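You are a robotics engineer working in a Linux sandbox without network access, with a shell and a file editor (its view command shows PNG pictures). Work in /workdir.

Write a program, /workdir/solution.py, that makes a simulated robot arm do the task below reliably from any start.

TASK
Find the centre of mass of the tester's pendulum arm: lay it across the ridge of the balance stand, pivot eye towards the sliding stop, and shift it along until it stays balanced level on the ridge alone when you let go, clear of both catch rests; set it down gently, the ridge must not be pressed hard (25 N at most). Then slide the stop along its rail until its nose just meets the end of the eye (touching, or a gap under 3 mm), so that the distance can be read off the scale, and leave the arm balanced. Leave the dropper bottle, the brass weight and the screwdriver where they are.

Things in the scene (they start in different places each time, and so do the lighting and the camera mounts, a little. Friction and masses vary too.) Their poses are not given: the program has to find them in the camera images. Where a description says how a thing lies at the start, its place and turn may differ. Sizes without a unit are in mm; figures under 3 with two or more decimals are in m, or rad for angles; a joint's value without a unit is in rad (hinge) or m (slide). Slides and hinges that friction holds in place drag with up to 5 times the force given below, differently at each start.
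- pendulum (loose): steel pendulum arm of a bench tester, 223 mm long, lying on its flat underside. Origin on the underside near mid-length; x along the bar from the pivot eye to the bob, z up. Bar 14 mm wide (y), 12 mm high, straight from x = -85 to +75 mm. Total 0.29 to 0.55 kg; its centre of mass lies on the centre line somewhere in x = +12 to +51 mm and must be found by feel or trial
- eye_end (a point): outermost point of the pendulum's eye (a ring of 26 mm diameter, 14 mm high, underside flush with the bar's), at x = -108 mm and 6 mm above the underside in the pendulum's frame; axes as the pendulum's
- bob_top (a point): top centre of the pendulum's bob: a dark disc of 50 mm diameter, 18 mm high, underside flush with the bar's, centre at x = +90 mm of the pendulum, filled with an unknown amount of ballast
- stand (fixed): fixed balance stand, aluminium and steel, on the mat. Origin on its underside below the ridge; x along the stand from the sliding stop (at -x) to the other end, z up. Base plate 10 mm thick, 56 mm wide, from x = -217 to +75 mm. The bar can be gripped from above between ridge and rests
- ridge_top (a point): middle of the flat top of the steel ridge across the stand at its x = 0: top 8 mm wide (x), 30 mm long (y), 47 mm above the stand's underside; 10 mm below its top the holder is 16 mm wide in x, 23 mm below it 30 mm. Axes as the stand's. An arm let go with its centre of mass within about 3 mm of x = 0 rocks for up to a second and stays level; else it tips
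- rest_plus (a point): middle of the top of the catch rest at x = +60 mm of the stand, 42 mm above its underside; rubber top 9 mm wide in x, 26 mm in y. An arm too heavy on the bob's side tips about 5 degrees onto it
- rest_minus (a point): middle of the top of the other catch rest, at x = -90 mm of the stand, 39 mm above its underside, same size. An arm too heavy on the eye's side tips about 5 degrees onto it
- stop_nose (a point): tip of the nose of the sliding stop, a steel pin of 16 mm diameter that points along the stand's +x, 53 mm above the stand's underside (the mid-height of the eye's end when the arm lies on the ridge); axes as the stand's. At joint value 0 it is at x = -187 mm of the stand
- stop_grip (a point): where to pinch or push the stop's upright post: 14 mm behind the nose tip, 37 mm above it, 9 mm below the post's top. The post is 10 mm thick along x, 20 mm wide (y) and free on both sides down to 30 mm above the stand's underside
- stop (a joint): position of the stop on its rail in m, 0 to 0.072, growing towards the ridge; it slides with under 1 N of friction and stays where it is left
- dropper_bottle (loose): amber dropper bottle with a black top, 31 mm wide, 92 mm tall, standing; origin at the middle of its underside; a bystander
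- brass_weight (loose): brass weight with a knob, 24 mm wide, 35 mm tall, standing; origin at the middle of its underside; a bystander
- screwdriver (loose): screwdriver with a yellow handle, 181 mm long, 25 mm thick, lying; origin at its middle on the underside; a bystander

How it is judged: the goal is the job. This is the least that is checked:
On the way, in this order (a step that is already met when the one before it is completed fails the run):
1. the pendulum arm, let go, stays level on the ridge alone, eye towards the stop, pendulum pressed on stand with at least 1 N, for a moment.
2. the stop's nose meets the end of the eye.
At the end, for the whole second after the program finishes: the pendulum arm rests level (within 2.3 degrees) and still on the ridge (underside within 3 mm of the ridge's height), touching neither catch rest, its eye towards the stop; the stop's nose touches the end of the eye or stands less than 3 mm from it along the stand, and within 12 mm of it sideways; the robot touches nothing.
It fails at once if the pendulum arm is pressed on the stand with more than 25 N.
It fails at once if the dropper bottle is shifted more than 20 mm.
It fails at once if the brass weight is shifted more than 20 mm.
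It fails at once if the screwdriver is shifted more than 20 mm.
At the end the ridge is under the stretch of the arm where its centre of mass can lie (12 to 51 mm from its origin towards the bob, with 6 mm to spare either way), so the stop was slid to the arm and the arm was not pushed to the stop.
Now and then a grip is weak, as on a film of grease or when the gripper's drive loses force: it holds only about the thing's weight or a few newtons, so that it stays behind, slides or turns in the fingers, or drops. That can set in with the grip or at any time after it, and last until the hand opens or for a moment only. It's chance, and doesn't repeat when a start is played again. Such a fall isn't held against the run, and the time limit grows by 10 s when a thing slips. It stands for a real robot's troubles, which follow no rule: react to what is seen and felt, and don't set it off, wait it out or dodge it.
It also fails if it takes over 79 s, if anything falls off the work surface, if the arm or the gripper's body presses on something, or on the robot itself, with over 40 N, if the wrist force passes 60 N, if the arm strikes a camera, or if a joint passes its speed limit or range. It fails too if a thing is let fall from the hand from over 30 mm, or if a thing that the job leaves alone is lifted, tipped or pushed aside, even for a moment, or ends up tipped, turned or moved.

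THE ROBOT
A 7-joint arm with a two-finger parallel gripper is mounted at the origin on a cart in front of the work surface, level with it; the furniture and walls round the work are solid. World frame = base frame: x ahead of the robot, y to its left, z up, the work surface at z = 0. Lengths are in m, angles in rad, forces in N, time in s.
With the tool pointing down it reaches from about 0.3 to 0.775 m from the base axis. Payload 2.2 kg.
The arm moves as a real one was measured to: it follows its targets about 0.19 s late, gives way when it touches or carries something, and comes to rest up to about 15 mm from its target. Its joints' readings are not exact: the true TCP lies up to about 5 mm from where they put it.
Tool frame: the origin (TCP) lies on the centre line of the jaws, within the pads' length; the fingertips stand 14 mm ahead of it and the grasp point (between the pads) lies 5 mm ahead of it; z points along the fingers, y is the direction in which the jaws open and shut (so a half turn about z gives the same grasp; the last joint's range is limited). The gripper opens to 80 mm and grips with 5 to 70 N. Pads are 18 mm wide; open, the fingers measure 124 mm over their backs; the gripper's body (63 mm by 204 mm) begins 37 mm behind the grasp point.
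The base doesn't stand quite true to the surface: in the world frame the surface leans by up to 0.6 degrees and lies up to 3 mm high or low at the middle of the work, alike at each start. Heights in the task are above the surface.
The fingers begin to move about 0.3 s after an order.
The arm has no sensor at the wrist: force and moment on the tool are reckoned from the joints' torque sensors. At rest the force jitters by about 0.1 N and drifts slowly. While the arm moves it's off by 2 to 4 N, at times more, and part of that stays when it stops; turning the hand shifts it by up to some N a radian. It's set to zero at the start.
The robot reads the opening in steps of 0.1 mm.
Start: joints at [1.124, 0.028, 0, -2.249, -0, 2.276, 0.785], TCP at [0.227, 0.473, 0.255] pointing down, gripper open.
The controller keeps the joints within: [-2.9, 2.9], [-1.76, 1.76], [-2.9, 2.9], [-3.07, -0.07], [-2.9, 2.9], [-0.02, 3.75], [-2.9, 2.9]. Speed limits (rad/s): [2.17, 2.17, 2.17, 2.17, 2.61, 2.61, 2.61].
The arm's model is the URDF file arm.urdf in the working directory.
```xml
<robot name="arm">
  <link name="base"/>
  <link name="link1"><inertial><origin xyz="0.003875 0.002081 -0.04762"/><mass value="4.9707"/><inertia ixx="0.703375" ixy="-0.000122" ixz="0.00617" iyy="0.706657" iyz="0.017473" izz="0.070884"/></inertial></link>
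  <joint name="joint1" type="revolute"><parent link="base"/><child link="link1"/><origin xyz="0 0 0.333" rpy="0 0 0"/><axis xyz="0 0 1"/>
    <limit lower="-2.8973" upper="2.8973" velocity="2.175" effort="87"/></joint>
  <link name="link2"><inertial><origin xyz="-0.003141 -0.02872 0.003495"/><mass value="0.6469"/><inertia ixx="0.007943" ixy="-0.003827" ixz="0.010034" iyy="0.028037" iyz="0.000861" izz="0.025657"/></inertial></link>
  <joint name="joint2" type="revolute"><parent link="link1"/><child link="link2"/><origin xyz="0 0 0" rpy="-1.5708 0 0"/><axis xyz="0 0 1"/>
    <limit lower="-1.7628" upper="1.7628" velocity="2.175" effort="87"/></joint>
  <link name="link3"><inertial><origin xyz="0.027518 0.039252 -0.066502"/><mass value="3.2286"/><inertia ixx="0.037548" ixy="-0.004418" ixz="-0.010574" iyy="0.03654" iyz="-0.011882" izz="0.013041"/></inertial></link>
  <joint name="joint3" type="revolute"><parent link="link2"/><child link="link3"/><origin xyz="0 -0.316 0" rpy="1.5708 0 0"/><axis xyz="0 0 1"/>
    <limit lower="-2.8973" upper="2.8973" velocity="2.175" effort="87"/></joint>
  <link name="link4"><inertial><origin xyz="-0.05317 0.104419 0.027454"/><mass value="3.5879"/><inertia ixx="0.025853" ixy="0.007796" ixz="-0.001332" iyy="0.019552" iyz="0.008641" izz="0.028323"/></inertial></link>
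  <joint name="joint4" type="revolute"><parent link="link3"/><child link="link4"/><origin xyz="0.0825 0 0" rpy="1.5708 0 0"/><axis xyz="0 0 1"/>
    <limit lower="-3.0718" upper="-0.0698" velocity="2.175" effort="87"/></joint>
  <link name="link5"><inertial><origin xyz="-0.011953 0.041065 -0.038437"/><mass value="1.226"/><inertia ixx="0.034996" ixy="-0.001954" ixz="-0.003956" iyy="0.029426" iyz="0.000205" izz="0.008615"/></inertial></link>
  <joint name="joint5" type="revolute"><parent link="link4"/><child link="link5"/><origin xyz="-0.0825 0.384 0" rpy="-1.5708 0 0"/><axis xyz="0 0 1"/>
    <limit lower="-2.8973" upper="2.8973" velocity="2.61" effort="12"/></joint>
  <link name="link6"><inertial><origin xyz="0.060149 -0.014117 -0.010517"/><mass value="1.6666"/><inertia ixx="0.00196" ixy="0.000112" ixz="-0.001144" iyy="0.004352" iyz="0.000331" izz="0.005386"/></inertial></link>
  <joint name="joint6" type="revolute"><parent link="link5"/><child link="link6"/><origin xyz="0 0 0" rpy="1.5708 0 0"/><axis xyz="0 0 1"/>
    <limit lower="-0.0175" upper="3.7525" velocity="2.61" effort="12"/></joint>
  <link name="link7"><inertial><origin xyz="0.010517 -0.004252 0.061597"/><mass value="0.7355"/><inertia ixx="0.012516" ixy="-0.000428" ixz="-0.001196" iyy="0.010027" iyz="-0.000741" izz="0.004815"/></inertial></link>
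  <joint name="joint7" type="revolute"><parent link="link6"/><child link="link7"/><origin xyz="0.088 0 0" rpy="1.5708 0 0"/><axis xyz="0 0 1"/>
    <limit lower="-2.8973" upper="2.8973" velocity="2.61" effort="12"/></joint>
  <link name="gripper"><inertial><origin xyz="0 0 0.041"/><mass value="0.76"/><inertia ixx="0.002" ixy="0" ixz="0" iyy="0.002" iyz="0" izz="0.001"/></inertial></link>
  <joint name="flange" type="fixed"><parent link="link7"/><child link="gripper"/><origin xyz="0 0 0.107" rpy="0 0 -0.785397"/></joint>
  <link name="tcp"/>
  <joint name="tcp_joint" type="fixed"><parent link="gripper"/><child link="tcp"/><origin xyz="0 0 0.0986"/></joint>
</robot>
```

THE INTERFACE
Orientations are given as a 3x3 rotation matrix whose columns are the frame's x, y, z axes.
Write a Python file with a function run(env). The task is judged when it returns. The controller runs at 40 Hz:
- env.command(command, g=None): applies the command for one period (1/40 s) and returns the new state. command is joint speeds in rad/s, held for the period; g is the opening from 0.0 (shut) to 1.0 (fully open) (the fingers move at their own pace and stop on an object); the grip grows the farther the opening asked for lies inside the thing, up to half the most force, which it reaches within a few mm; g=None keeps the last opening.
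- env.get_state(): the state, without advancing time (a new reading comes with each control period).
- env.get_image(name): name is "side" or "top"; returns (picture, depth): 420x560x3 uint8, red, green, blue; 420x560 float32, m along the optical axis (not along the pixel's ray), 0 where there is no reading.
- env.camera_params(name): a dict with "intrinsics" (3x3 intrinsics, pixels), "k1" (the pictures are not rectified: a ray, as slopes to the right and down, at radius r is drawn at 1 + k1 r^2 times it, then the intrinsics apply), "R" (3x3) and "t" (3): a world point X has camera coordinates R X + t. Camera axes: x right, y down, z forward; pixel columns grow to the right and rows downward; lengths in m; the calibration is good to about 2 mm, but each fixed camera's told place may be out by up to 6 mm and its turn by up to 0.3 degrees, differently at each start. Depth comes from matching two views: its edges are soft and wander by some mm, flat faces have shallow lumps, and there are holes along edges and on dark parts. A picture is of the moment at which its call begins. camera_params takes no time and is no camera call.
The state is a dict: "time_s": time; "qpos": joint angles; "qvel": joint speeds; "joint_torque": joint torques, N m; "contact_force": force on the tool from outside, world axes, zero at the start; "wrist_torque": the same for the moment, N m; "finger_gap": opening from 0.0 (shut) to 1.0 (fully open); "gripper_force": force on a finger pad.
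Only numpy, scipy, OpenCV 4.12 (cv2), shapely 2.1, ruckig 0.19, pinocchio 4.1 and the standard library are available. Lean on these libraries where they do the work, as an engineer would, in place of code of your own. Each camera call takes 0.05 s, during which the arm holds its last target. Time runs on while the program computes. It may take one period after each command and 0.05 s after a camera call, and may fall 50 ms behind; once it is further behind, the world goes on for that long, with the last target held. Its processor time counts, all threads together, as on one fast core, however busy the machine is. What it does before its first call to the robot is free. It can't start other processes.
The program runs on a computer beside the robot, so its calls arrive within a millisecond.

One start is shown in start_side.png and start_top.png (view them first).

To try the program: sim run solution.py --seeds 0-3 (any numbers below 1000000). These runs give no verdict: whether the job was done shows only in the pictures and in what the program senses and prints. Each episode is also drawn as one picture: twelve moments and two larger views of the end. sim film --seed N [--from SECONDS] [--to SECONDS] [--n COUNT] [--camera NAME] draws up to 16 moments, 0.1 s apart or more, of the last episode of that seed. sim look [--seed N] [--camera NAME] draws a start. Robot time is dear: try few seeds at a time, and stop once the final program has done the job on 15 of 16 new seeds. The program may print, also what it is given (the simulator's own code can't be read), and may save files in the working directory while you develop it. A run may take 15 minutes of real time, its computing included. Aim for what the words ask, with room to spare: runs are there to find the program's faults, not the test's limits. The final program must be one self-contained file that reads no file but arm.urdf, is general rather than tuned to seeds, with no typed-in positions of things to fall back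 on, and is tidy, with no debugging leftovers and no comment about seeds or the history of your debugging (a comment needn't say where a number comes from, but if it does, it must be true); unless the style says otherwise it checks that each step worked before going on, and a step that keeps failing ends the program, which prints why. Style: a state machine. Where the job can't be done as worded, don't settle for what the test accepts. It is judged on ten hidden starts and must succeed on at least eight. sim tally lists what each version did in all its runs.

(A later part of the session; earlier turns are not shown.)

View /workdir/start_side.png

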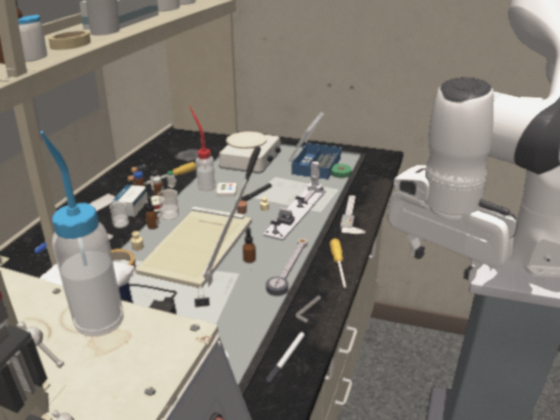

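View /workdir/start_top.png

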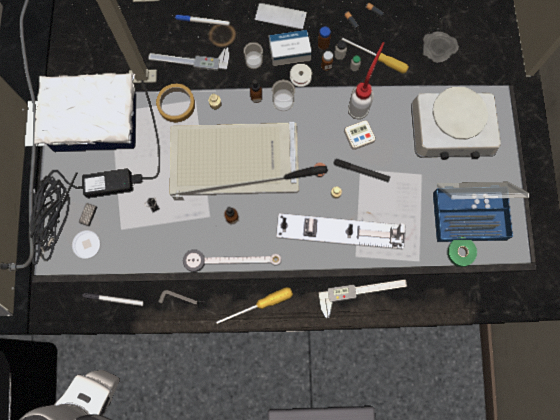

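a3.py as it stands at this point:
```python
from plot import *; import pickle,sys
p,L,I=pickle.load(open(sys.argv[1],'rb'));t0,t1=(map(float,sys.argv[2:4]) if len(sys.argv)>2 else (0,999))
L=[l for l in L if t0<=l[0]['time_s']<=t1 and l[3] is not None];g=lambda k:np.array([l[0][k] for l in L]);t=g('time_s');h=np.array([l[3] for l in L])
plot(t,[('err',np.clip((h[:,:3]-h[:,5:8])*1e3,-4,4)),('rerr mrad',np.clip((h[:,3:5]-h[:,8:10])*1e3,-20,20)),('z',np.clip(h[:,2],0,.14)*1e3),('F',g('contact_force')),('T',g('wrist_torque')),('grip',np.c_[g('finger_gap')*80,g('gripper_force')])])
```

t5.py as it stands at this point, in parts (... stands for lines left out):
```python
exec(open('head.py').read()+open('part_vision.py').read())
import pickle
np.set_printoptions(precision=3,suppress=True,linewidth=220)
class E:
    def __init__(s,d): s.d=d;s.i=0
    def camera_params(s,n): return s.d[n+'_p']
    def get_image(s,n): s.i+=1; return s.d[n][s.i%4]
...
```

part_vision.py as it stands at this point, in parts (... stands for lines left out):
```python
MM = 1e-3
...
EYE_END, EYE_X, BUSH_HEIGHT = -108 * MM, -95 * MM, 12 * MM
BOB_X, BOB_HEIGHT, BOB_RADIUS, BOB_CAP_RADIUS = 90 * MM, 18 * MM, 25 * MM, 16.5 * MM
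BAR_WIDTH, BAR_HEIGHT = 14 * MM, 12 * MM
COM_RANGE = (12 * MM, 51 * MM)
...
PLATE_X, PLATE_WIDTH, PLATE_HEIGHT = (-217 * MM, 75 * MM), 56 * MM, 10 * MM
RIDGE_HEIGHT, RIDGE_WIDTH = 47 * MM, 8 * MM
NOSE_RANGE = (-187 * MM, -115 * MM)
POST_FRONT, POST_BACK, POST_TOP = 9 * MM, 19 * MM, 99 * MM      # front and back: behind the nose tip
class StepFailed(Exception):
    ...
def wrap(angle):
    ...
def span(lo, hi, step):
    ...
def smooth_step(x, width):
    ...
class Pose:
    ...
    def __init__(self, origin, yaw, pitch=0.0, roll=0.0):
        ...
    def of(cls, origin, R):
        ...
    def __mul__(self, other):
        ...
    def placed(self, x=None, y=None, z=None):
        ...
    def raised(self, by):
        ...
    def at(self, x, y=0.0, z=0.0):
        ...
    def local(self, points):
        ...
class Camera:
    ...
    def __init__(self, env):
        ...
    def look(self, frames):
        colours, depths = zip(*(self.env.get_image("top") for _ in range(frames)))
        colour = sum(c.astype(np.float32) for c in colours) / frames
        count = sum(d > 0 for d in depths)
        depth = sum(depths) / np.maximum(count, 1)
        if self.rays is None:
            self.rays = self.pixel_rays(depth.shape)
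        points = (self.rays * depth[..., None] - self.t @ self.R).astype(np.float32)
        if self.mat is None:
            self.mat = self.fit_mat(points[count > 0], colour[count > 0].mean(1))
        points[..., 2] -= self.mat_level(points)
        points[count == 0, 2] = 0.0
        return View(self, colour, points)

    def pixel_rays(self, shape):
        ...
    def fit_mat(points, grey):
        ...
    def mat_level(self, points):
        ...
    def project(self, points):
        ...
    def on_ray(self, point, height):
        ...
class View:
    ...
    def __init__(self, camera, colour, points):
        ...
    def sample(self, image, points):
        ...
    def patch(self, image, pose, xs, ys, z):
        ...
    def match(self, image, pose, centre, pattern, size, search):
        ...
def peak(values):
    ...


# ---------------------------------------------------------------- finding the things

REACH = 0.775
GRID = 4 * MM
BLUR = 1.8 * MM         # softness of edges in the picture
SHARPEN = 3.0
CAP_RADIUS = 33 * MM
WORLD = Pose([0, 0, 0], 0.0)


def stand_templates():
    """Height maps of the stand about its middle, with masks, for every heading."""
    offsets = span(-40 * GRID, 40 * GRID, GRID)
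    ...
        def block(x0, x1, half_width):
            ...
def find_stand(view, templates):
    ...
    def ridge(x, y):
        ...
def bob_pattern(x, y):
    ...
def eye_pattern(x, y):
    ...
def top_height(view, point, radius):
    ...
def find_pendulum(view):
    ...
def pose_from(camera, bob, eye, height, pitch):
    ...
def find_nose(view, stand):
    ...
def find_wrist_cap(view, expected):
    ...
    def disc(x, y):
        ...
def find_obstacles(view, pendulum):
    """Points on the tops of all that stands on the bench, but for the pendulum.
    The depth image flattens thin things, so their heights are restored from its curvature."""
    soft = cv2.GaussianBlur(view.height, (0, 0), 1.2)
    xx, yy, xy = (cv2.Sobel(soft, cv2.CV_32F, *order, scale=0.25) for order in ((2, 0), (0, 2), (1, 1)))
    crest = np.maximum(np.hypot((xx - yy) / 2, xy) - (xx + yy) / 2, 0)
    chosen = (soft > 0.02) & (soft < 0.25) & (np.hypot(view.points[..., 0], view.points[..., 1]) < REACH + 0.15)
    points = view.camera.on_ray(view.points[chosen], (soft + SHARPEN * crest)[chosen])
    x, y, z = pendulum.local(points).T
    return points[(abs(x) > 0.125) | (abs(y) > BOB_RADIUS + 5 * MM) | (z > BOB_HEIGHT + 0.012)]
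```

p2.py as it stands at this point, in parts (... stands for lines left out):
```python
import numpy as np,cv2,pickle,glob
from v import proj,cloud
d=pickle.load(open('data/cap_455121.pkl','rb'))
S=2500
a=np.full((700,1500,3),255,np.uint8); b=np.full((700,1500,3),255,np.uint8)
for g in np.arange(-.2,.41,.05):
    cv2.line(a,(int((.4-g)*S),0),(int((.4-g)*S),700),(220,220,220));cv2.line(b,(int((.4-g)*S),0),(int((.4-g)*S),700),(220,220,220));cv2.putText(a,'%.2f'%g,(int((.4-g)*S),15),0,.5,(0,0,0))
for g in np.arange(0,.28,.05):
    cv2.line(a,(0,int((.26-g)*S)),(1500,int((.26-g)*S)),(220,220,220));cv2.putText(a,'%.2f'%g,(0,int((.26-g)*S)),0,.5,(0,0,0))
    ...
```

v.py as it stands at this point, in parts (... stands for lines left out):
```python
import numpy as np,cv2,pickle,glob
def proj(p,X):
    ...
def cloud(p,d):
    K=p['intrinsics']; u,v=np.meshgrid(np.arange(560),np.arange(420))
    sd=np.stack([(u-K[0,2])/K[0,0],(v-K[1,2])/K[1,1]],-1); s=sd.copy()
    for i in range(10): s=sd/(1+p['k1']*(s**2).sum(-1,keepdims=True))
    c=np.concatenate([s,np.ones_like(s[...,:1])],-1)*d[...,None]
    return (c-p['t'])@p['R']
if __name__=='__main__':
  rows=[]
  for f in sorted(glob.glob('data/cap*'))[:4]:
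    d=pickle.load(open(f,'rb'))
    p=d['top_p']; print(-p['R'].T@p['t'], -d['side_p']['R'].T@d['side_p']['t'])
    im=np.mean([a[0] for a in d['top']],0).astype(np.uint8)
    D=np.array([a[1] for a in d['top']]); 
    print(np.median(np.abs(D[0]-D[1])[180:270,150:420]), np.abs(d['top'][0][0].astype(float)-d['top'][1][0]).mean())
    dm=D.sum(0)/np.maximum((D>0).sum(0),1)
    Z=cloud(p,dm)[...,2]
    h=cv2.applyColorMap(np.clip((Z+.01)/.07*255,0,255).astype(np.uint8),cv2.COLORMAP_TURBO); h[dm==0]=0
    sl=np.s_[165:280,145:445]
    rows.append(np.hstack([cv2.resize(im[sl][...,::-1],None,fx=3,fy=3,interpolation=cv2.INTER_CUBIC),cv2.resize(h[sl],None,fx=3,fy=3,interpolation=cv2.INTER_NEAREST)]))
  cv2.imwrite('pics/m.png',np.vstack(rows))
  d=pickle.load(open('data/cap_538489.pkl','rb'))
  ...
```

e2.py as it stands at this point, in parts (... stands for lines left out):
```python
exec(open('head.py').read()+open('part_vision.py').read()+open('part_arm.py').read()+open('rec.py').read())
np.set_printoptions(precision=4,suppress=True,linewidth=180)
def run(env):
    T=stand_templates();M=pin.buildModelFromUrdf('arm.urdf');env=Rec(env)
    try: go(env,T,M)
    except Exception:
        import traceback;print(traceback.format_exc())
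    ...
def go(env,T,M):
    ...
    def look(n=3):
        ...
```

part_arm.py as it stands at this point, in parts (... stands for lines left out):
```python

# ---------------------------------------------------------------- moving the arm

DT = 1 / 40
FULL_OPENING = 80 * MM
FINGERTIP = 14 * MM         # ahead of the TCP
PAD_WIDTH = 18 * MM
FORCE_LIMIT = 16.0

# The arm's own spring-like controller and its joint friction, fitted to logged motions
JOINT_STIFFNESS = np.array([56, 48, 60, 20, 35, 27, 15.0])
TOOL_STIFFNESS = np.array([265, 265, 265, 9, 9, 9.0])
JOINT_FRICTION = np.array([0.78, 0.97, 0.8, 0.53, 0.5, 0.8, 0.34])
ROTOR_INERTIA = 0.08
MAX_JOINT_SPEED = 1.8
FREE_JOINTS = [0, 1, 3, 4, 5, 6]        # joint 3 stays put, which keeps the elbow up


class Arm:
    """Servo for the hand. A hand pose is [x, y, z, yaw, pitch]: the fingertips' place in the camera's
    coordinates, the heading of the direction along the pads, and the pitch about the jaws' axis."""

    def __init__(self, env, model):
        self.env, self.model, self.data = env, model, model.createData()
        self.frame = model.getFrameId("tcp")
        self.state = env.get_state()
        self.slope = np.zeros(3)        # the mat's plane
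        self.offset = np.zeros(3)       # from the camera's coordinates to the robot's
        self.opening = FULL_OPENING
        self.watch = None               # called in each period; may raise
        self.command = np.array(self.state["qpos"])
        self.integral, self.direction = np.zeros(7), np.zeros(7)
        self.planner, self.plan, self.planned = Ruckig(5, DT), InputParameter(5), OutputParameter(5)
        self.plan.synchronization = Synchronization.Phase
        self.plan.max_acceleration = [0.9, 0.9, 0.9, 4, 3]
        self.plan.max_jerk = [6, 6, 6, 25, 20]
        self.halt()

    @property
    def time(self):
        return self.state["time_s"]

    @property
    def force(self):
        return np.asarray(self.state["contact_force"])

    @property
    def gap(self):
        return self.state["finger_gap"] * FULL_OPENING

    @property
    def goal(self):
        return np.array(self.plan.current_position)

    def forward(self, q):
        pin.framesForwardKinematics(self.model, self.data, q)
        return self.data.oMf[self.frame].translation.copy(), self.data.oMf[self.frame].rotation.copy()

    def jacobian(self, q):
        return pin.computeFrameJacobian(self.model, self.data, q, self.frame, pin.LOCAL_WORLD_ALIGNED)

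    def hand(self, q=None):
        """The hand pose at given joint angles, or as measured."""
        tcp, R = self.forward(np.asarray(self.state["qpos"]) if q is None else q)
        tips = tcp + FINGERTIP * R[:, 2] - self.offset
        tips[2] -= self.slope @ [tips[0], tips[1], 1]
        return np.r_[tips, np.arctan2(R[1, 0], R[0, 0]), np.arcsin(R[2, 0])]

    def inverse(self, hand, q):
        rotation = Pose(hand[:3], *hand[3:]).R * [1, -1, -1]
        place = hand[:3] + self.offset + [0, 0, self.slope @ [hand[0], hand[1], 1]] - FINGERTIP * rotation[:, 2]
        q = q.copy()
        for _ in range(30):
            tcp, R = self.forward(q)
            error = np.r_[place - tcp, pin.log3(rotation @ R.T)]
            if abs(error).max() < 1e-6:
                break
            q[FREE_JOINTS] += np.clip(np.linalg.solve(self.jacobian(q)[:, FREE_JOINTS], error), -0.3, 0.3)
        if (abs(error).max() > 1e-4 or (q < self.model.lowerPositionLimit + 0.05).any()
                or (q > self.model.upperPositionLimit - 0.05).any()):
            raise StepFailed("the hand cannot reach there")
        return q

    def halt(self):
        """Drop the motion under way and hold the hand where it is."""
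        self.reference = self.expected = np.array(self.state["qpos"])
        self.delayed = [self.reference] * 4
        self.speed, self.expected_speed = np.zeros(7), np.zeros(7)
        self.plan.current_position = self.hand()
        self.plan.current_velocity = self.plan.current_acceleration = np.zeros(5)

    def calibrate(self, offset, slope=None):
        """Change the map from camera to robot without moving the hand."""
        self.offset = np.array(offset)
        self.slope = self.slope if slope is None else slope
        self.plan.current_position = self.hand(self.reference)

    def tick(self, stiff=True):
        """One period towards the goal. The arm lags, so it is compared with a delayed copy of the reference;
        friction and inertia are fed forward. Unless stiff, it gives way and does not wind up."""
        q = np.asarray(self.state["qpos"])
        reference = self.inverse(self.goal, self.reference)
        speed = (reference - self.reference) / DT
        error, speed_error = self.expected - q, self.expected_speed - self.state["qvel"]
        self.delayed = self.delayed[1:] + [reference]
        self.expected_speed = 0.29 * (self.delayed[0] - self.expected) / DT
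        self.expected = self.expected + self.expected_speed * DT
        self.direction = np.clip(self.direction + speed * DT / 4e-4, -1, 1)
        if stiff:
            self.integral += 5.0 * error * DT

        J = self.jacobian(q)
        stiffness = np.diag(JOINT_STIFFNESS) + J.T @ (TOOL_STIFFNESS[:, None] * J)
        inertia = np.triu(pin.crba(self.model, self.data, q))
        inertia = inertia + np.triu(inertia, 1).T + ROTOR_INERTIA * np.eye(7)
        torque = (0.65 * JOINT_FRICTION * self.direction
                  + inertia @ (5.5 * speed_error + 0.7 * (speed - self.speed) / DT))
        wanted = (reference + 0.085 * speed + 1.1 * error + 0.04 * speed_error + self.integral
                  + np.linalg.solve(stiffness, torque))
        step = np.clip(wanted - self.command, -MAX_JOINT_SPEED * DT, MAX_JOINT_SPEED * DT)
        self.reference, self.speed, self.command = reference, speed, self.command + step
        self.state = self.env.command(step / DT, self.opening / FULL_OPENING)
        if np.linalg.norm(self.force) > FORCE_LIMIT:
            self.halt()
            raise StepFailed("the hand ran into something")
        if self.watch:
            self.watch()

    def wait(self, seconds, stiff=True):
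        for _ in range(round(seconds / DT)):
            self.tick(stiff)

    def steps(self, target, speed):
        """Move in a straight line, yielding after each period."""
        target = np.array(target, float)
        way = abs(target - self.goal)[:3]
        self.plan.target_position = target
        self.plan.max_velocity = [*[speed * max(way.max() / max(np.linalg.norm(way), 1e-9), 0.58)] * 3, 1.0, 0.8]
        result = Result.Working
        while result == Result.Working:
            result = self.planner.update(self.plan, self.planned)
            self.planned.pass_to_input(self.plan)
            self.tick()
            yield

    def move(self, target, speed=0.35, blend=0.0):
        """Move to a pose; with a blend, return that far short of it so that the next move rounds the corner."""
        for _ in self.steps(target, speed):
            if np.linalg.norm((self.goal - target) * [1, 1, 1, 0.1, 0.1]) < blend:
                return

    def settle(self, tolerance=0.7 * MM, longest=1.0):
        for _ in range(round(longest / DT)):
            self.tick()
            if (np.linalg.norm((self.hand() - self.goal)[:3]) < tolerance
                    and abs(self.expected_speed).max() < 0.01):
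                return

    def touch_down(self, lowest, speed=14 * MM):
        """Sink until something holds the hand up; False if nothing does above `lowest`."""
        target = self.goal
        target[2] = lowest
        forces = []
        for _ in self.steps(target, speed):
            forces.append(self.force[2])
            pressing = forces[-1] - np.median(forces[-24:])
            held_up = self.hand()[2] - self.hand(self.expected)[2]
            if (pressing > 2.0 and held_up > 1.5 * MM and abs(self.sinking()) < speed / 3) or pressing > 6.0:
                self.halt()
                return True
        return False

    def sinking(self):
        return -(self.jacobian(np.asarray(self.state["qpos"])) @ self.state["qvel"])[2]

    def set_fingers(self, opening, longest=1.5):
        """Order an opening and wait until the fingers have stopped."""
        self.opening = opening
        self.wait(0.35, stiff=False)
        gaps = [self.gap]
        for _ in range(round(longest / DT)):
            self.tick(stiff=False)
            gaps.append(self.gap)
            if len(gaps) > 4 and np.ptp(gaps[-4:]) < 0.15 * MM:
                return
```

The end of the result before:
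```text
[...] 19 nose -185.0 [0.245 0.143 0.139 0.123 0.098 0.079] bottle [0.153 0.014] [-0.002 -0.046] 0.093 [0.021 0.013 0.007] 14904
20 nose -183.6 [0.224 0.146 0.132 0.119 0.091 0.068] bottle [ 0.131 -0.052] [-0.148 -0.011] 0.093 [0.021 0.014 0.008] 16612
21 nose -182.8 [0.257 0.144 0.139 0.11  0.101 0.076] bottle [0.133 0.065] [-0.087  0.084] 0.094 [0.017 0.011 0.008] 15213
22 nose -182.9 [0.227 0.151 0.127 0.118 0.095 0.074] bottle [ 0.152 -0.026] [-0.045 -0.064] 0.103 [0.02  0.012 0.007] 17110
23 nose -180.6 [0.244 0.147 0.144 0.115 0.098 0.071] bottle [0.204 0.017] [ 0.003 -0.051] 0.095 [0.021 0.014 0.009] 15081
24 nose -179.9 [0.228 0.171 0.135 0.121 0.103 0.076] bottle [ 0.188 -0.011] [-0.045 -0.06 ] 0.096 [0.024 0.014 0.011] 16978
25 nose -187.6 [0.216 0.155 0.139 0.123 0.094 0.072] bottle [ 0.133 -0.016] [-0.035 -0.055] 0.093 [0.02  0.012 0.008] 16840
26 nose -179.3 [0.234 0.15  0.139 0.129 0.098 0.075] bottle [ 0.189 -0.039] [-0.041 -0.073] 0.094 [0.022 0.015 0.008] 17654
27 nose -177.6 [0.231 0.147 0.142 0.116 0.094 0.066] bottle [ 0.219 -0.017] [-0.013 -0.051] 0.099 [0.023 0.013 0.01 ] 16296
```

```bash
cd /workdir; python - <<'E'
s=open('part_vision.py').read()
s=s.replace('''        depth = sum(depths) / np.maximum(count, 1)
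''','''        depth = (sum(depths) / np.maximum(count, 1)).astype(np.float32)
        near = cv2.blur(depth, (7, 7)) / np.maximum(cv2.blur((count > 0).astype(np.float32), (7, 7)), 1e-3)
        depth = np.where(count > 0, depth, near)
        known = depth > 0.1
''').replace("points[count > 0], colour[count > 0]","points[known], colour[known]").replace("points[count == 0, 2]","points[~known, 2]")
open('part_vision.py','w').write(s)
E
python t5.py | head -8
cat > t6.py <<'E'
exec(open('t5.py').read().split("T=stand")[0])
for f in('data/cap_455121.pkl','data/cap_538489.pkl'):
  d=pickle.load(open(f,'rb'));c=Camera(E(d));v=c.look(4)
  for y in(.06,.08,.1,.13,.2):
    u=c.project(np.array([.705,y,.2-(y-.04)*.5])).round().astype(int);print(y,(v.height[u[1]-12:u[1]+13,u[0]]*1e3).round().astype(int))
E
python t6.py
```

```text
0 nose -179.9 [0.22  0.145 0.141 0.118 0.099 0.077] bottle [0.127 0.041] [-0.102 -0.056] 0.093 [0.019 0.012 0.006] 17043
1 nose -184.2 [0.225 0.152 0.137 0.122 0.096 0.074] bottle [ 0.121 -0.005] [-0.061 -0.058] 0.095 [0.017 0.011 0.007] 15745
2 nose -182.4 [0.221 0.153 0.129 0.123 0.101 0.073] bottle [ 0.117 -0.056] [-0.108 -0.097] 0.093 [0.02  0.013 0.007] 15436
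3 nose -186.3 [0.215 0.14  0.131 0.123 0.096 0.07 ] bottle [ 0.12  -0.008] [-0.117 -0.071] 0.095 [0.018 0.012 0.009] 16806
4 nose -181.5 [0.212 0.145 0.133 0.115 0.098 0.072] bottle [0.16  0.009] [-0.032  0.055] 0.095 [0.019 0.012 0.006] 17414
5 nose -186.0 [0.213 0.148 0.137 0.126 0.092 0.073] bottle [0.254 0.089] [0.027 0.072] 0.091 [0.017 0.012 0.007] 15202
6 nose -178.2 [0.223 0.136 0.131 0.111 0.097 0.075] bottle [ 0.201 -0.022] [-0.116 -0.063] 0.094 [0.022 0.015 0.008] 16664
7 nose -184.6 [0.222 0.157 0.137 0.121 0.097 0.075] bottle [ 0.156 -0.038] [-0.088 -0.039] 0.095 [0.02  0.01  0.007] 16446
0.06 [ -1   0  -1   0   3   7  25  62 115 169 193 197 197 195 188 161  87  28  15   3  -1  -2   0  -1   0]
0.08 [  0  -1  -2  -2   1   3  12  54 105 150 173 181 186 186 179 171 152  95  33  14   1  -2   0   1  -3]
0.1 [ 24  23  24  28  25  23  29  42  64 103 139 159 165 167 164 154 124  85  48  35  27  25  21  22  23]
0.13 [ 19  16  21  18  21  19  17  17  20  22  26  36  59 101 115 107  86  49  27  23  23  20  22  18  19]
0.2 [20 21 21 22 21 20 24 20 23 25 38 50 82 98 94 77 45 28 22 17 19 20 19 14 10]
0.06 [  5  22  64 100 162 178 192 194 194 191 189 181 164 149  74  31  10   2   1   1   1   1   0   3   1]
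0.08 [ -3  -3   3  14  37  96 144 166 176 179 178 174 161 144  46  25  10   2   0   1  -2  -1  -1   0   1]
0.1 [ 28  29  29  38  55  71 144 150 160 160 154 137 101  57  41  28  24  23  19  18  20  20  18  20  15]
0.13 [ 20  18  21  20  20  20  25  40  66  94 111 109  86  59  37  24  25  22  22  21  21  21  22  17  12]
0.2 [22 22 20 21 25 36 48 65 93 91 77 62 30 22 20 21 19 18 14 10  6  2 -1  2 -2]
```

```bash
cd /workdir; python - <<'E'
s=open('part_vision.py').read()
s=s.replace('''    crest = np.maximum(np.hypot((xx - yy) / 2, xy) - (xx + yy) / 2, 0)
''','''    steepness = np.hypot(*np.gradient(soft))
    crest = np.maximum(3.8 * (np.hypot((xx - yy) / 2, xy) - (xx + yy) / 2) - 1.5 * steepness, 0)
''').replace("soft + SHARPEN * crest","soft + crest").replace("SHARPEN = 3.0\n","")
open('part_vision.py','w').write(s)

s=open('part_arm.py').read()
a=s.index("class Arm:")
s=s[:a]+'''class Arm:
    """Servo for the hand. The hand's pose has its origin between the fingertips, x along the jaws' travel
    and z up the fingers, and is given in the camera's coordinates."""

    def __init__(self, env, model):
        self.env, self.model, self.data = env, model, model.createData()
        self.frame = model.getFrameId("tcp")
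        self.state = env.get_state()
        self.mat = np.zeros(3)          # the mat's plane
        self.offset = np.zeros(3)       # from the camera's coordinates to the robot's
        self.opening = FULL_OPENING
        self.watch = None               # called in each period; may raise
        self.command = self.q
        self.integral, self.direction = np.zeros(7), np.zeros(7)
        self.planner, self.plan, self.planned = Ruckig(6, DT), InputParameter(6), OutputParameter(6)
        self.plan.synchronization = Synchronization.Phase
        self.plan.max_jerk = [7, 7, 7, 25, 20, 20]
        self.halt()

    @property
    def q(self):
        return np.array(self.state["qpos"])

    @property
    def time(self):
        return self.state["time_s"]

    @property
    def force(self):
        return np.asarray(self.state["contact_force"])

    @property
    def gap(self):
        return self.state["finger_gap"] * FULL_OPENING

    @property
    def goal(self):
        """Where the hand is being sent at this moment."""
        return Pose(self.plan.current_position[:3], *self.plan.current_position[3:])

    def forward(self, q):
        pin.framesForwardKinematics(self.model, self.data, q)
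        return self.data.oMf[self.frame].translation.copy(), self.data.oMf[self.frame].rotation.copy()

    def jacobian(self, q):
        return pin.computeFrameJacobian(self.model, self.data, q, self.frame, pin.LOCAL_WORLD_ALIGNED)

    def hand(self, q=None):
        """The hand's pose at given joint angles, or as measured."""
        tcp, R = self.forward(self.q if q is None else q)
        tips = tcp + FINGERTIP * R[:, 2] - self.offset
        tips[2] -= self.mat @ [tips[0], tips[1], 1]
        return Pose.of(tips, R @ HAND_TO_TOOL.T)

    def inverse(self, hand, q):
        rotation = hand.R @ HAND_TO_TOOL
        place = hand.origin + self.offset + [0, 0, self.mat @ [*hand.origin[:2], 1]] - FINGERTIP * rotation[:, 2]
        q = q.copy()
        for _ in range(30):
            tcp, R = self.forward(q)
            error = np.r_[place - tcp, pin.log3(rotation @ R.T)]
            if abs(error).max() < 1e-6:
                break
            q[FREE_JOINTS] += np.clip(np.linalg.solve(self.jacobian(q)[:, FREE_JOINTS], error), -0.3, 0.3)
        if (abs(error).max() > 1e-4 or (q < self.model.lowerPositionLimit + 0.05).any()
                or (q > self.model.upperPositionLimit - 0.05).any()):
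            raise StepFailed("the hand cannot reach there")
        return q

    @staticmethod
    def coordinates(hand):
        """A pose as six numbers, with the heading taken within the last joint's range."""
        middle = np.arctan2(hand.origin[1], hand.origin[0]) + 0.75 * np.pi
        return np.r_[hand.origin, middle + wrap(hand.yaw - middle), hand.pitch, hand.roll]

    def halt(self):
        """Drop the motion under way and hold the hand where it is."""
        self.reference = self.expected = self.q
        self.delayed = [self.reference] * 4
        self.speed, self.expected_speed = np.zeros(7), np.zeros(7)
        self.plan.current_position = self.coordinates(self.hand())
        self.plan.current_velocity = self.plan.current_acceleration = np.zeros(6)

    def correct(self, known):
        """Shift the map from camera to robot, so that the hand at rest is at a known place."""
        self.offset = self.offset + self.hand().origin - known
        self.plan.current_position = self.coordinates(self.hand(self.reference))

'''+s[s.index("    def tick(self"):]
s=s.replace('q = np.asarray(self.state["qpos"])\n        reference','q = self.q\n        reference')
a=s.index("    def steps(");b=s.index("    def set_fingers")
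s=s[:a]+'''    def steps(self, target, speed):
        """Move in a straight line, yielding the distance left after each period."""
        end = self.coordinates(target)
        self.plan.target_position = end
        self.plan.max_velocity = [speed] * 3 + [1.2, 0.6, 0.6]
        self.plan.max_acceleration = [max(3 * speed, 0.3)] * 3 + [3, 2, 2]
        result = Result.Working
        while result == Result.Working:
            result = self.planner.update(self.plan, self.planned)
            self.planned.pass_to_input(self.plan)
            self.tick()
            yield np.linalg.norm((end - self.plan.current_position) * [1, 1, 1, 0.2, 0.2, 0.2])

    def move(self, target, speed=FAST, blend=0.0):
        """Move to a pose; with a blend, return that far short of it so that the next move rounds the corner."""
        for left in self.steps(target, speed):
            if left < blend:
                return

    def settle(self, tolerance=0.7 * MM, longest=1.0):
        for _ in range(round(longest / DT)):
            self.tick()
            if np.linalg.norm(self.hand().origin - self.goal.origin) < tolerance and abs(self.expected_speed).max() < 0.01:
                return

    def touch_down(self, lowest, speed=12 * MM):
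        """Sink until something holds the hand up; False if nothing does above `lowest`."""
        forces, heights = [], []
        for _ in self.steps(self.goal.placed(z=lowest), speed):
            forces.append(self.force[2])
            heights.append(self.hand().origin[2])
            pressing = np.mean(forces[-3:]) - np.median(forces[-24:])
            stalled = len(heights) > 8 and heights[-4] - heights[-1] < speed * DT
            if (pressing > 2.0 and stalled) or pressing > 5.0:
                self.halt()
                return True
        return False

'''+s[b:]
s=s.replace("FORCE_LIMIT = 16.0\n","FORCE_LIMIT = 14.0\nFAST = 0.3\nHAND_TO_TOOL = np.array([[0, -1, 0], [-1, 0, 0], [0, 0, -1.0]])\n")
s=s.replace("    def set_fingers(self, opening, longest=1.5):","    def set_fingers(self, opening, longest=1.2):")
open('part_arm.py','w').write(s)
E
python t5.py | head -8
cat > part_task.py <<'E'


# ---------------------------------------------------------------- keeping clear

# Outlines as (x from, x to, half width, height of the underside)
PENDULUM_OUTLINE = [(EYE_END, -0.082, 0.013, 0.0), (-0.085, 0.075, 0.007, 0.0), (0.065, 0.115, 0.025, 0.0)]
HAND_OUTLINE = [(-0.102, 0.102, 0.0315, 0.046), (-0.025, 0.025, 0.044, 0.112)]


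def hand_outline(opening):
    """The hand's body, the wrist and both tapering fingers."""
    fingers = [(opening / 2, opening / 2 + thickness, 0.0105, z) for thickness, z in ((0.012, 0), (0.017, 0.018), (0.022, 0.03))]
    return HAND_OUTLINE + fingers + [(-x1, -x0, half, z) for x0, x1, half, z in fingers]


def beyond(points, pose, outline):
    """For each part of an outline and each point: how far the point lies beside the part, and how far below."""
    x, y, z = pose.local(points).T
    x0, x1, half, underside = np.array(outline).T[..., None]
    return np.hypot(np.maximum(np.maximum(x0 - x, x - x1), 0), np.maximum(abs(y) - half, 0)), underside - z


def nearby(points, place, radius):
    return points[np.hypot(points[:, 0] - place[0], points[:, 1] - place[1]) < radius]


def clearance(obstacles, hand, opening):
    """Least distance from the obstacles to a hand that comes down from above."""
    beside, below = beyond(nearby(obstacles, hand.origin, 0.15), hand, hand_outline(opening))
    return np.hypot(beside, np.maximum(below, 0)).min(initial=0.05)


def along(corners):
    """Poses at short intervals on the straight legs between corners."""
    for a, b in zip(corners, corners[1:]):
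        a, b = Arm.coordinates(a), Arm.coordinates(b)
        count = 2 + int(np.linalg.norm((b - a)[:4] * [1, 1, 0, 0.2]) / 0.012)
        yield from (Pose(c[:3], c[3]) for c in np.linspace(a, b, count))


def highest_under(obstacles, pose, outline):
    """The height that a pose's origin needs for its outline to pass just over the obstacles."""
    beside, below = beyond(nearby(obstacles, pose.origin, 0.14), pose.placed(z=0), outline)
    return (-below[beside < SIDE_MARGIN]).max(initial=0.0)


# ---------------------------------------------------------------- the job

SIDE_MARGIN, TOP_MARGIN = 9 * MM, 14 * MM
WANTED_CLEARANCE, LEAST_CLEARANCE = 14 * MM, 2 * MM
CAP_IN_HAND = 294 * MM              # the wrist cap's height above the fingertips
BOB_OPENING, POST_OPENING = 62 * MM, 36 * MM
ABOVE_BAR = 0.8 * MM
TIPPED = np.radians(5)
BALANCE_REACH = 3 * MM
POST_GRIP_HEIGHT = 83 * MM
AIMED_GAP, GOOD_GAP = 1.1 * MM, (-1.0 * MM, 2.0 * MM)
MOST_FAILURES, MOST_TRIALS, MOST_SLIDES = 5, 8, 5


def grasp_pose(turn, lean):
    """The hand in the pendulum's frame: it pinches the part of the bob that stands above the bar."""
    return Pose([BOB_X, 0, BAR_HEIGHT + ABOVE_BAR + abs(np.tan(lean)) * BAR_WIDTH / 2], turn, 0.0, lean)


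class State(Enum):
    SURVEY = auto()
    CALIBRATE = auto()
    GRASP = auto()
    CARRY = auto()
    SET_DOWN = auto()
    INSPECT = auto()
    SLIDE_STOP = auto()
    RECOVER = auto()
    DONE = auto()


class Job:
    """One method for each state; each returns the next state or raises StepFailed."""

    def __init__(self, env):
        self.templates = stand_templates()
        self.arm = Arm(env, pin.buildModelFromUrdf("arm.urdf"))
        self.camera = Camera(env)
        self.stand = self.pendulum = self.obstacles = self.bystanders = self.grasp = None
        self.calibrated = False
        self.seated = False             # the pendulum lies along the stand, on the ridge
        self.holding = False
        self.released = None            # the hand's pose when it last let go on the ridge
        self.com = COM_RANGE            # where the centre of mass can still be
        self.trial = None               # the x of the pendulum that is to go on the ridge
        self.nose = self.nose_goal = None
        self.trials = self.slides = 0

    def log(self, text):
        print(f"{self.arm.time:5.1f} s  {text}")

    def run(self):
        handlers = {State.SURVEY: self.survey, State.CALIBRATE: self.calibrate, State.GRASP: self.grasp_bob,
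                    State.CARRY: self.carry, State.SET_DOWN: self.set_down, State.INSPECT: self.inspect,
                    State.SLIDE_STOP: self.slide_stop, State.RECOVER: self.recover}
        state, failures = State.SURVEY, 0
        while state is not State.DONE:
            try:
                state = handlers[state]()
            except StepFailed as reason:
                failures += 1
                self.log(f"{state.name} failed: {reason}")
                self.arm.watch = None
                self.arm.halt()
                if failures > MOST_FAILURES:
                    self.log("giving up: too many steps have failed")
                    return
                state = State.RECOVER

    # ------------------------------------------------------------ helpers

    def on_ridge(self, x):
        """The pendulum level on the stand, with its point x on the ridge."""
        return Pose(self.stand.at(-x, 0, RIDGE_HEIGHT), self.stand.yaw)

    def travel(self, target):
        """Take the empty hand up, across to above a pose, and start it on its way down."""
        arm = self.arm
        outline = hand_outline(FULL_OPENING)
        height = TOP_MARGIN + max(POST_TOP, *(highest_under(self.obstacles, pose, outline)
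                                              for pose in along([arm.goal, target])))
        if arm.goal.origin[2] < height:
            arm.move(arm.goal.placed(z=height), blend=8 * MM)
        arm.move(target.placed(z=max(height, target.origin[2])), blend=8 * MM)

    def step_back(self):
        """Take the hand towards the robot, out of the camera's way."""
        hand = self.arm.goal
        nearest = min(hand.origin[0], self.stand.at(PLATE_X[0])[0], self.stand.at(PLATE_X[1])[0])
        self.travel(hand.placed(x=max(nearest - 0.18, 0.35), z=POST_TOP + TOP_MARGIN))
        self.arm.move(self.arm.goal.placed(x=max(nearest - 0.18, 0.35)))
        self.arm.wait(0.25)

    def choose_grasp(self):
        """The next trial point, and the squarest grasp that leaves room both at the pick and at the ridge."""
        middle = np.mean(self.com)
        slack = max(np.ptp(self.com) / 2, BALANCE_REACH)
        around_pick = self.bystanders if self.seated else self.obstacles
        best = (-np.inf,)
        for turn, lean in product(np.radians([0, 10, -10, 20, -20]), np.radians([0, 4, -4, 8, -8])):
            grasp = grasp_pose(turn, lean)
            awkward = 4 * MM * (abs(turn) / 0.35) ** 2 + 4 * MM * (abs(lean) / 0.14) ** 2
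            if WANTED_CLEARANCE - awkward <= best[0]:
                continue
            at_pick = clearance(around_pick, self.pendulum * grasp, BOB_OPENING)
            for shift in np.linspace(0, slack, 4):
                room = min(at_pick, clearance(self.bystanders, self.on_ridge(middle + shift) * grasp, BOB_OPENING))
                merit = min(room, WANTED_CLEARANCE) - awkward - 1.2 * shift - (room < LEAST_CLEARANCE)
                if merit > best[0]:
                    best = (merit, room, middle + shift, grasp)
        _, room, self.trial, self.grasp = best
        self.log(f"grasp turned {np.degrees(self.grasp.yaw):.0f} deg, leaning {np.degrees(self.grasp.roll):.0f} deg, "
                 f"{room / MM:.0f} mm of room; trying x = {self.trial / MM:.1f} mm")
        if room < LEAST_CLEARANCE:
            raise StepFailed("there is no room for the hand")

    def choose_route(self, start, end):
        """Corners of a low, short way for the hand that avoids carrying the pendulum over other things."""
        routes = [[start, end]]
        for lane in end.origin[0] + span(-0.12, 0.04, 0.02):
            if lane > min(start.origin[0], end.origin[0]) - 0.07:
                routes += [[start, first.placed(lane, start.origin[1]), end.placed(x=lane), end] for first in (start, end)]
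        to_pendulum = Pose(Pose([0, 0, 0], -self.grasp.yaw).at(-BOB_X), -self.grasp.yaw)
        tips = self.grasp.origin[2]
        best = (np.inf,)
        for route in routes:
            poses = list(along(route))
            under = [highest_under(self.bystanders, pose * to_pendulum, PENDULUM_OUTLINE) for pose in poses]
            hand = max(highest_under(self.bystanders, pose, hand_outline(2 * BOB_RADIUS)) for pose in poses)
            height = TOP_MARGIN + max(RIDGE_HEIGHT + tips, max(under) + tips, hand, start.origin[2])
            cost = 0.012 * len(poses) + 3 * height + 0.5 * sum(under)
            if cost < best[0]:
                best = (cost, [corner.placed(z=height) for corner in route])
        return best[1]

    def check_hold(self):
        if abs(self.arm.gap - 2 * BOB_RADIUS) > 2.5 * MM:
            self.holding = False
            raise StepFailed("the pendulum is not between the fingers")

    # ------------------------------------------------------------ states

    def survey(self):
        view = self.camera.look(4)
        stand = find_stand(view, self.templates)
        self.pendulum = pose_from(self.camera, *find_pendulum(view), 0.0, 0.0)
        self.obstacles = thin_out(find_obstacles(view, self.pendulum))
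        x, y, _ = stand.local(self.obstacles).T
        self.bystanders = self.obstacles[(abs(x - np.mean(PLATE_X)) > np.ptp(PLATE_X) / 2 + 0.01)
                                         | (abs(y) > PLATE_WIDTH / 2 + 5 * MM)]
        self.nose, self.stand = find_nose(view, stand), stand
        self.arm.mat = self.camera.mat
        self.arm.halt()
        return State.CALIBRATE

    def calibrate(self):
        """Hold the hand above the bob and see where the camera finds the wrist."""
        arm = self.arm
        above = Pose(self.pendulum.at(BOB_X, 0, POST_TOP + TOP_MARGIN), self.pendulum.yaw)
        arm.opening = BOB_OPENING
        self.travel(above)
        arm.move(above.placed(z=arm.plan.target_position[2]))
        arm.settle(2 * MM)
        view = self.camera.look(2)
        arm.tick()
        hand = arm.hand()
        expected = hand.at(0, 0, CAP_IN_HAND)
        seen = find_wrist_cap(view, expected)
        arm.correct(hand.origin + seen - expected)
        self.log(f"camera to robot: {np.round(arm.offset / MM, 1)} mm")
        self.calibrated = True
        return State.GRASP

    def grasp_bob(self):
        arm = self.arm
        self.choose_grasp()
        target = self.pendulum * self.grasp
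        arm.opening = BOB_OPENING
        self.travel(target)
        if not self.seated:
            arm.move(target.raised(14 * MM), 0.15)
            arm.settle(1.5 * MM)
            if not arm.touch_down(target.origin[2] - 12 * MM):
                raise StepFailed("the finger did not meet the bar")
            self.log(f"touch {np.round((arm.hand().origin - target.origin) / MM, 1)}")
            arm.correct(arm.hand().placed(z=target.origin[2] - ABOVE_BAR).origin)
        else:
            arm.move(target.raised(10 * MM), 0.15)
            arm.settle(1.5 * MM)
        arm.move(target, 0.03)
        arm.settle(0.5 * MM)
        arm.set_fingers(2 * BOB_RADIUS - 0.015)
        self.log(f"grip {arm.gap / MM:.1f} {arm.state['gripper_force']:.1f} {np.round((arm.hand().origin - target.origin) / MM, 1)}")
        self.check_hold()
        self.holding = True
        arm.halt()
        arm.watch = self.check_hold
        return State.CARRY

    def carry(self):
        arm = self.arm
        target = self.on_ridge(self.trial) * self.grasp
        if self.seated:
            arm.move(arm.goal.raised(8 * MM), 0.05, blend=2 * MM)
            arm.move(target.raised(7 * MM), 0.05)
        else:
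            route = self.choose_route(arm.goal, target)
            self.log(f"route {[np.round(r.origin, 3) for r in route]}")
            for corner in route:
                arm.move(corner, 0.2, blend=6 * MM)
            arm.move(target.raised(9 * MM), 0.1)
        arm.settle()
        return State.SET_DOWN

    def set_down(self):
        arm = self.arm
        target = self.on_ridge(self.trial) * self.grasp
        if not arm.touch_down(target.origin[2] - 8 * MM):
            raise StepFailed("the pendulum did not meet the ridge")
        self.log(f"down {np.round((arm.hand().origin - target.origin) / MM, 1)}")
        arm.watch = None
        self.released = arm.hand()
        arm.set_fingers(BOB_OPENING)
        self.holding = False
        self.step_back()
        return State.INSPECT

    def inspect(self):
        view = self.camera.look(4)
        bob, eye = find_pendulum(view)
        self.log(f"bob {np.round(self.stand.local(bob) / MM, 1)} eye {np.round(self.stand.local(eye) / MM, 1)}")
        pitch = np.arcsin((bob[2] - eye[2] - EYE_SEEN_BELOW_BOB) / (BOB_X - EYE_X))
        side = int(np.clip(np.round(pitch / TIPPED), -1, 1))
        ridge_x = BOB_X - self.stand.local(bob)[0]
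        self.pendulum = pose_from(self.camera, bob, eye, RIDGE_HEIGHT - np.sin(side * TIPPED) * (ridge_x - side * RIDGE_WIDTH / 2), side * TIPPED)
        ridge_x = self.pendulum.local(self.stand.at(0, 0, RIDGE_HEIGHT))[0]
        self.seated = True
        if self.released is not None:
            self.log(f"pitch {np.degrees(pitch):.1f} ridge at {ridge_x / MM:.1f}; bob-hand {np.round(Pose([0,0,0],self.stand.yaw).local(self.pendulum.at(BOB_X,0,self.grasp.origin[2]) - self.released.origin) / MM, 1)} yaw {np.degrees(self.pendulum.yaw-self.stand.yaw):.1f}")
            shift = self.stand.R[:, 0] * (self.trial - ridge_x)
            lift = self.released.origin[2] - RIDGE_HEIGHT - self.grasp.origin[2]
            self.arm.correct(self.arm.hand().origin + shift - [0, 0, lift])
            self.released = None
        if side:
            lo, hi = self.com
            self.com = (ridge_x + BALANCE_REACH, hi) if side < 0 else (lo, ridge_x - BALANCE_REACH)
            return State.GRASP
        self.nose = find_nose(view, self.stand)
        eye_end = self.stand.local(self.pendulum.at(EYE_END))[0]
        gap = eye_end - self.nose
        self.log(f"balanced; nose {self.nose / MM:.1f} gap {gap / MM:.1f}")
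        if GOOD_GAP[0] < gap < GOOD_GAP[1]:
            return State.DONE
        self.nose_goal = eye_end - AIMED_GAP
        return State.SLIDE_STOP

    def slide_stop(self):
        arm = self.arm
        post = Pose(self.stand.at(self.nose - (POST_FRONT + POST_BACK) / 2, 0, POST_GRIP_HEIGHT), self.stand.yaw + np.pi / 2)
        arm.opening = POST_OPENING
        self.travel(post)
        arm.move(post, 0.1)
        arm.settle()
        arm.set_fingers(0.0)
        self.log(f"post {arm.gap / MM:.1f} {np.round(post.local(arm.hand().origin) / MM, 1)}")
        arm.halt()
        start, distance = arm.goal, self.nose_goal - self.nose

        def slid(by):
            return start.placed(*(start.origin + by * self.stand.R[:, 0]))

        if distance > 5 * MM:
            arm.move(slid(distance - 4 * MM), 0.04)
        arm.move(slid(distance), 6 * MM)
        arm.wait(0.4)
        self.log(f"slid {np.round(Pose(start.origin, self.stand.yaw).local(arm.hand().origin) / MM, 2)} of {distance / MM:.2f} F {np.round(arm.force, 1)}")
        arm.halt()
        arm.set_fingers(POST_OPENING)
        self.step_back()
        return State.INSPECT

    def recover(self):
        return State.DONE


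EYE_SEEN_BELOW_BOB = 10 * MM


def thin_out(points, cell=4 * MM):
    """The highest point in each cell of a grid."""
    points = points[np.argsort(-points[:, 2])]
    cells = np.floor(points[:, :2] / cell).astype(int) @ [1, 10000]
    return points[np.unique(cells, return_index=True)[1]]


def run(env):
    Job(env).run()
E
sed -i '1i from enum import Enum, auto\nfrom itertools import product\n' head.py
cat > dev_tail.py <<'E'

_Job=Job
def run(env):
    import traceback
    np.set_printoptions(suppress=True,linewidth=200)
    class Lazy(Rec):
        def __init__(s,env): s.e=env;s.L=[];s.I=[];s.t=0;s.extra=lambda:None;s.p={}
        def camera_params(s,n): s.p[n]=s.e.camera_params(n);return s.p[n]
    r=Lazy(env);j=_Job(r);a=j.arm
    r.extra=lambda:np.r_[Arm.coordinates(a.hand())[:5],Arm.coordinates(a.hand(a.expected))[:5]]
    try: j.run()
    except Exception: print(traceback.format_exc())
    print('end',a.time);r.save('r')
E
cat > build.sh <<'E'
cat head.py part_vision.py part_arm.py part_task.py > solution.py; cat solution.py rec.py dev_tail.py > dev.py
E
sh build.sh; sim run dev.py --seeds 7; python a3.py data/r_242043.pkl
```

View /workdir/pics/m.png

```text
0 nose -179.9 [0.208 0.155 0.144 0.124 0.105 0.082] bottle [0.128 0.041] [-0.101 -0.056] 0.095 [0.018 0.009 0.005] 17043
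1 nose -184.2 [0.218 0.163 0.146 0.126 0.101 0.077] bottle [ 0.121 -0.005] [-0.061 -0.058] 0.095 [0.017 0.01  0.005] 15745
2 nose -182.4 [0.211 0.165 0.136 0.129 0.098 0.075] bottle [ 0.117 -0.057] [-0.108 -0.097] 0.093 [0.017 0.011 0.006] 15436
3 nose -186.3 [0.207 0.151 0.136 0.127 0.1   0.072] bottle [ 0.12  -0.008] [-0.117 -0.072] 0.095 [0.018 0.009 0.006] 16806
4 nose -181.5 [0.207 0.154 0.143 0.121 0.104 0.074] bottle [0.16  0.008] [-0.032  0.054] 0.095 [0.015 0.008 0.006] 17414
5 nose -186.0 [0.205 0.16  0.146 0.136 0.094 0.078] bottle [0.254 0.089] [0.027 0.072] 0.092 [0.017 0.009 0.004] 15202
6 nose -178.2 [0.216 0.144 0.141 0.113 0.102 0.079] bottle [ 0.201 -0.022] [-0.116 -0.063] 0.094 [0.019 0.01  0.006] 16664
7 nose -184.6 [0.212 0.172 0.14  0.128 0.104 0.078] bottle [ 0.156 -0.038] [-0.088 -0.039] 0.095 [0.018 0.01  0.004] 16441
seed 7: ran (39.18 s, 0.33 s of it while the program computed)
  peaks (forces smoothed over 0.04 s; joint_speed as a share of its limit): {'wrist_N': 9.86, 'joint_speed': 0.64}
  printed:
      4.0 s  camera to robot: [ 1.6  1.  -0.3] mm
      4.0 s  grasp turned 0 deg, leaning -4 deg, 15 mm of room; trying x = 31.5 mm
      7.6 s  touch [0.3 0.1 1.7]
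      9.3 s  grip 48.3 35.0 [ 0.7  0.3 -0.4]
      9.3 s  route [array([0.605, 0.38 , 0.074]), array([0.608, 0.11 , 0.074])]
     14.0 s  down [ 0.5  0.1 -0.5]
     16.6 s  bob [62.8 -1.2 61.8] eye [-123.6   -2.2   63.1]
     16.6 s  pitch -3.5 ridge at 28.5; bob-hand [ 3.8 -1.2 -4.7] yaw -0.2
     16.6 s  grasp turned 10 deg, leaning 0 deg, 17 mm of room; trying x = 41.3 mm
     20.8 s  grip 48.3 35.0 [ 0.7 -0.   0.1]
     23.1 s  down [-0.7 -0.5  0.2]
     25.6 s  bob [47.   1.1 71.6] eye [-138.2    0.8   44.8]
     25.6 s  pitch 5.2 ridge at 41.2; bob-hand [-0.8  0.   4.2] yaw -0.2
     25.6 s  grasp turned 0 deg, leaning -4 deg, 15 mm of room; trying x = 34.9 mm
     29.0 s  grip 48.1 35.0 [0.4 0.2 0.1]
     31.3 s  down [0.2 0.5 0.1]
     33.8 s  bob [55.7  0.1 67.3] eye [-131.    -1.2   54.5]
     33.8 s  pitch 0.9 ridge at 34.3; bob-hand [ 0.  -0.2 -0.1] yaw -0.0
     33.8 s  balanced; nose -184.7 gap 42.4
     37.9 s  SLIDE_STOP failed: the hand ran into something
    end 37.8833
    data/r_242043.pkl
seed 7 drawn, picture: /workdir/pics/film_31_7.png
1 run
```

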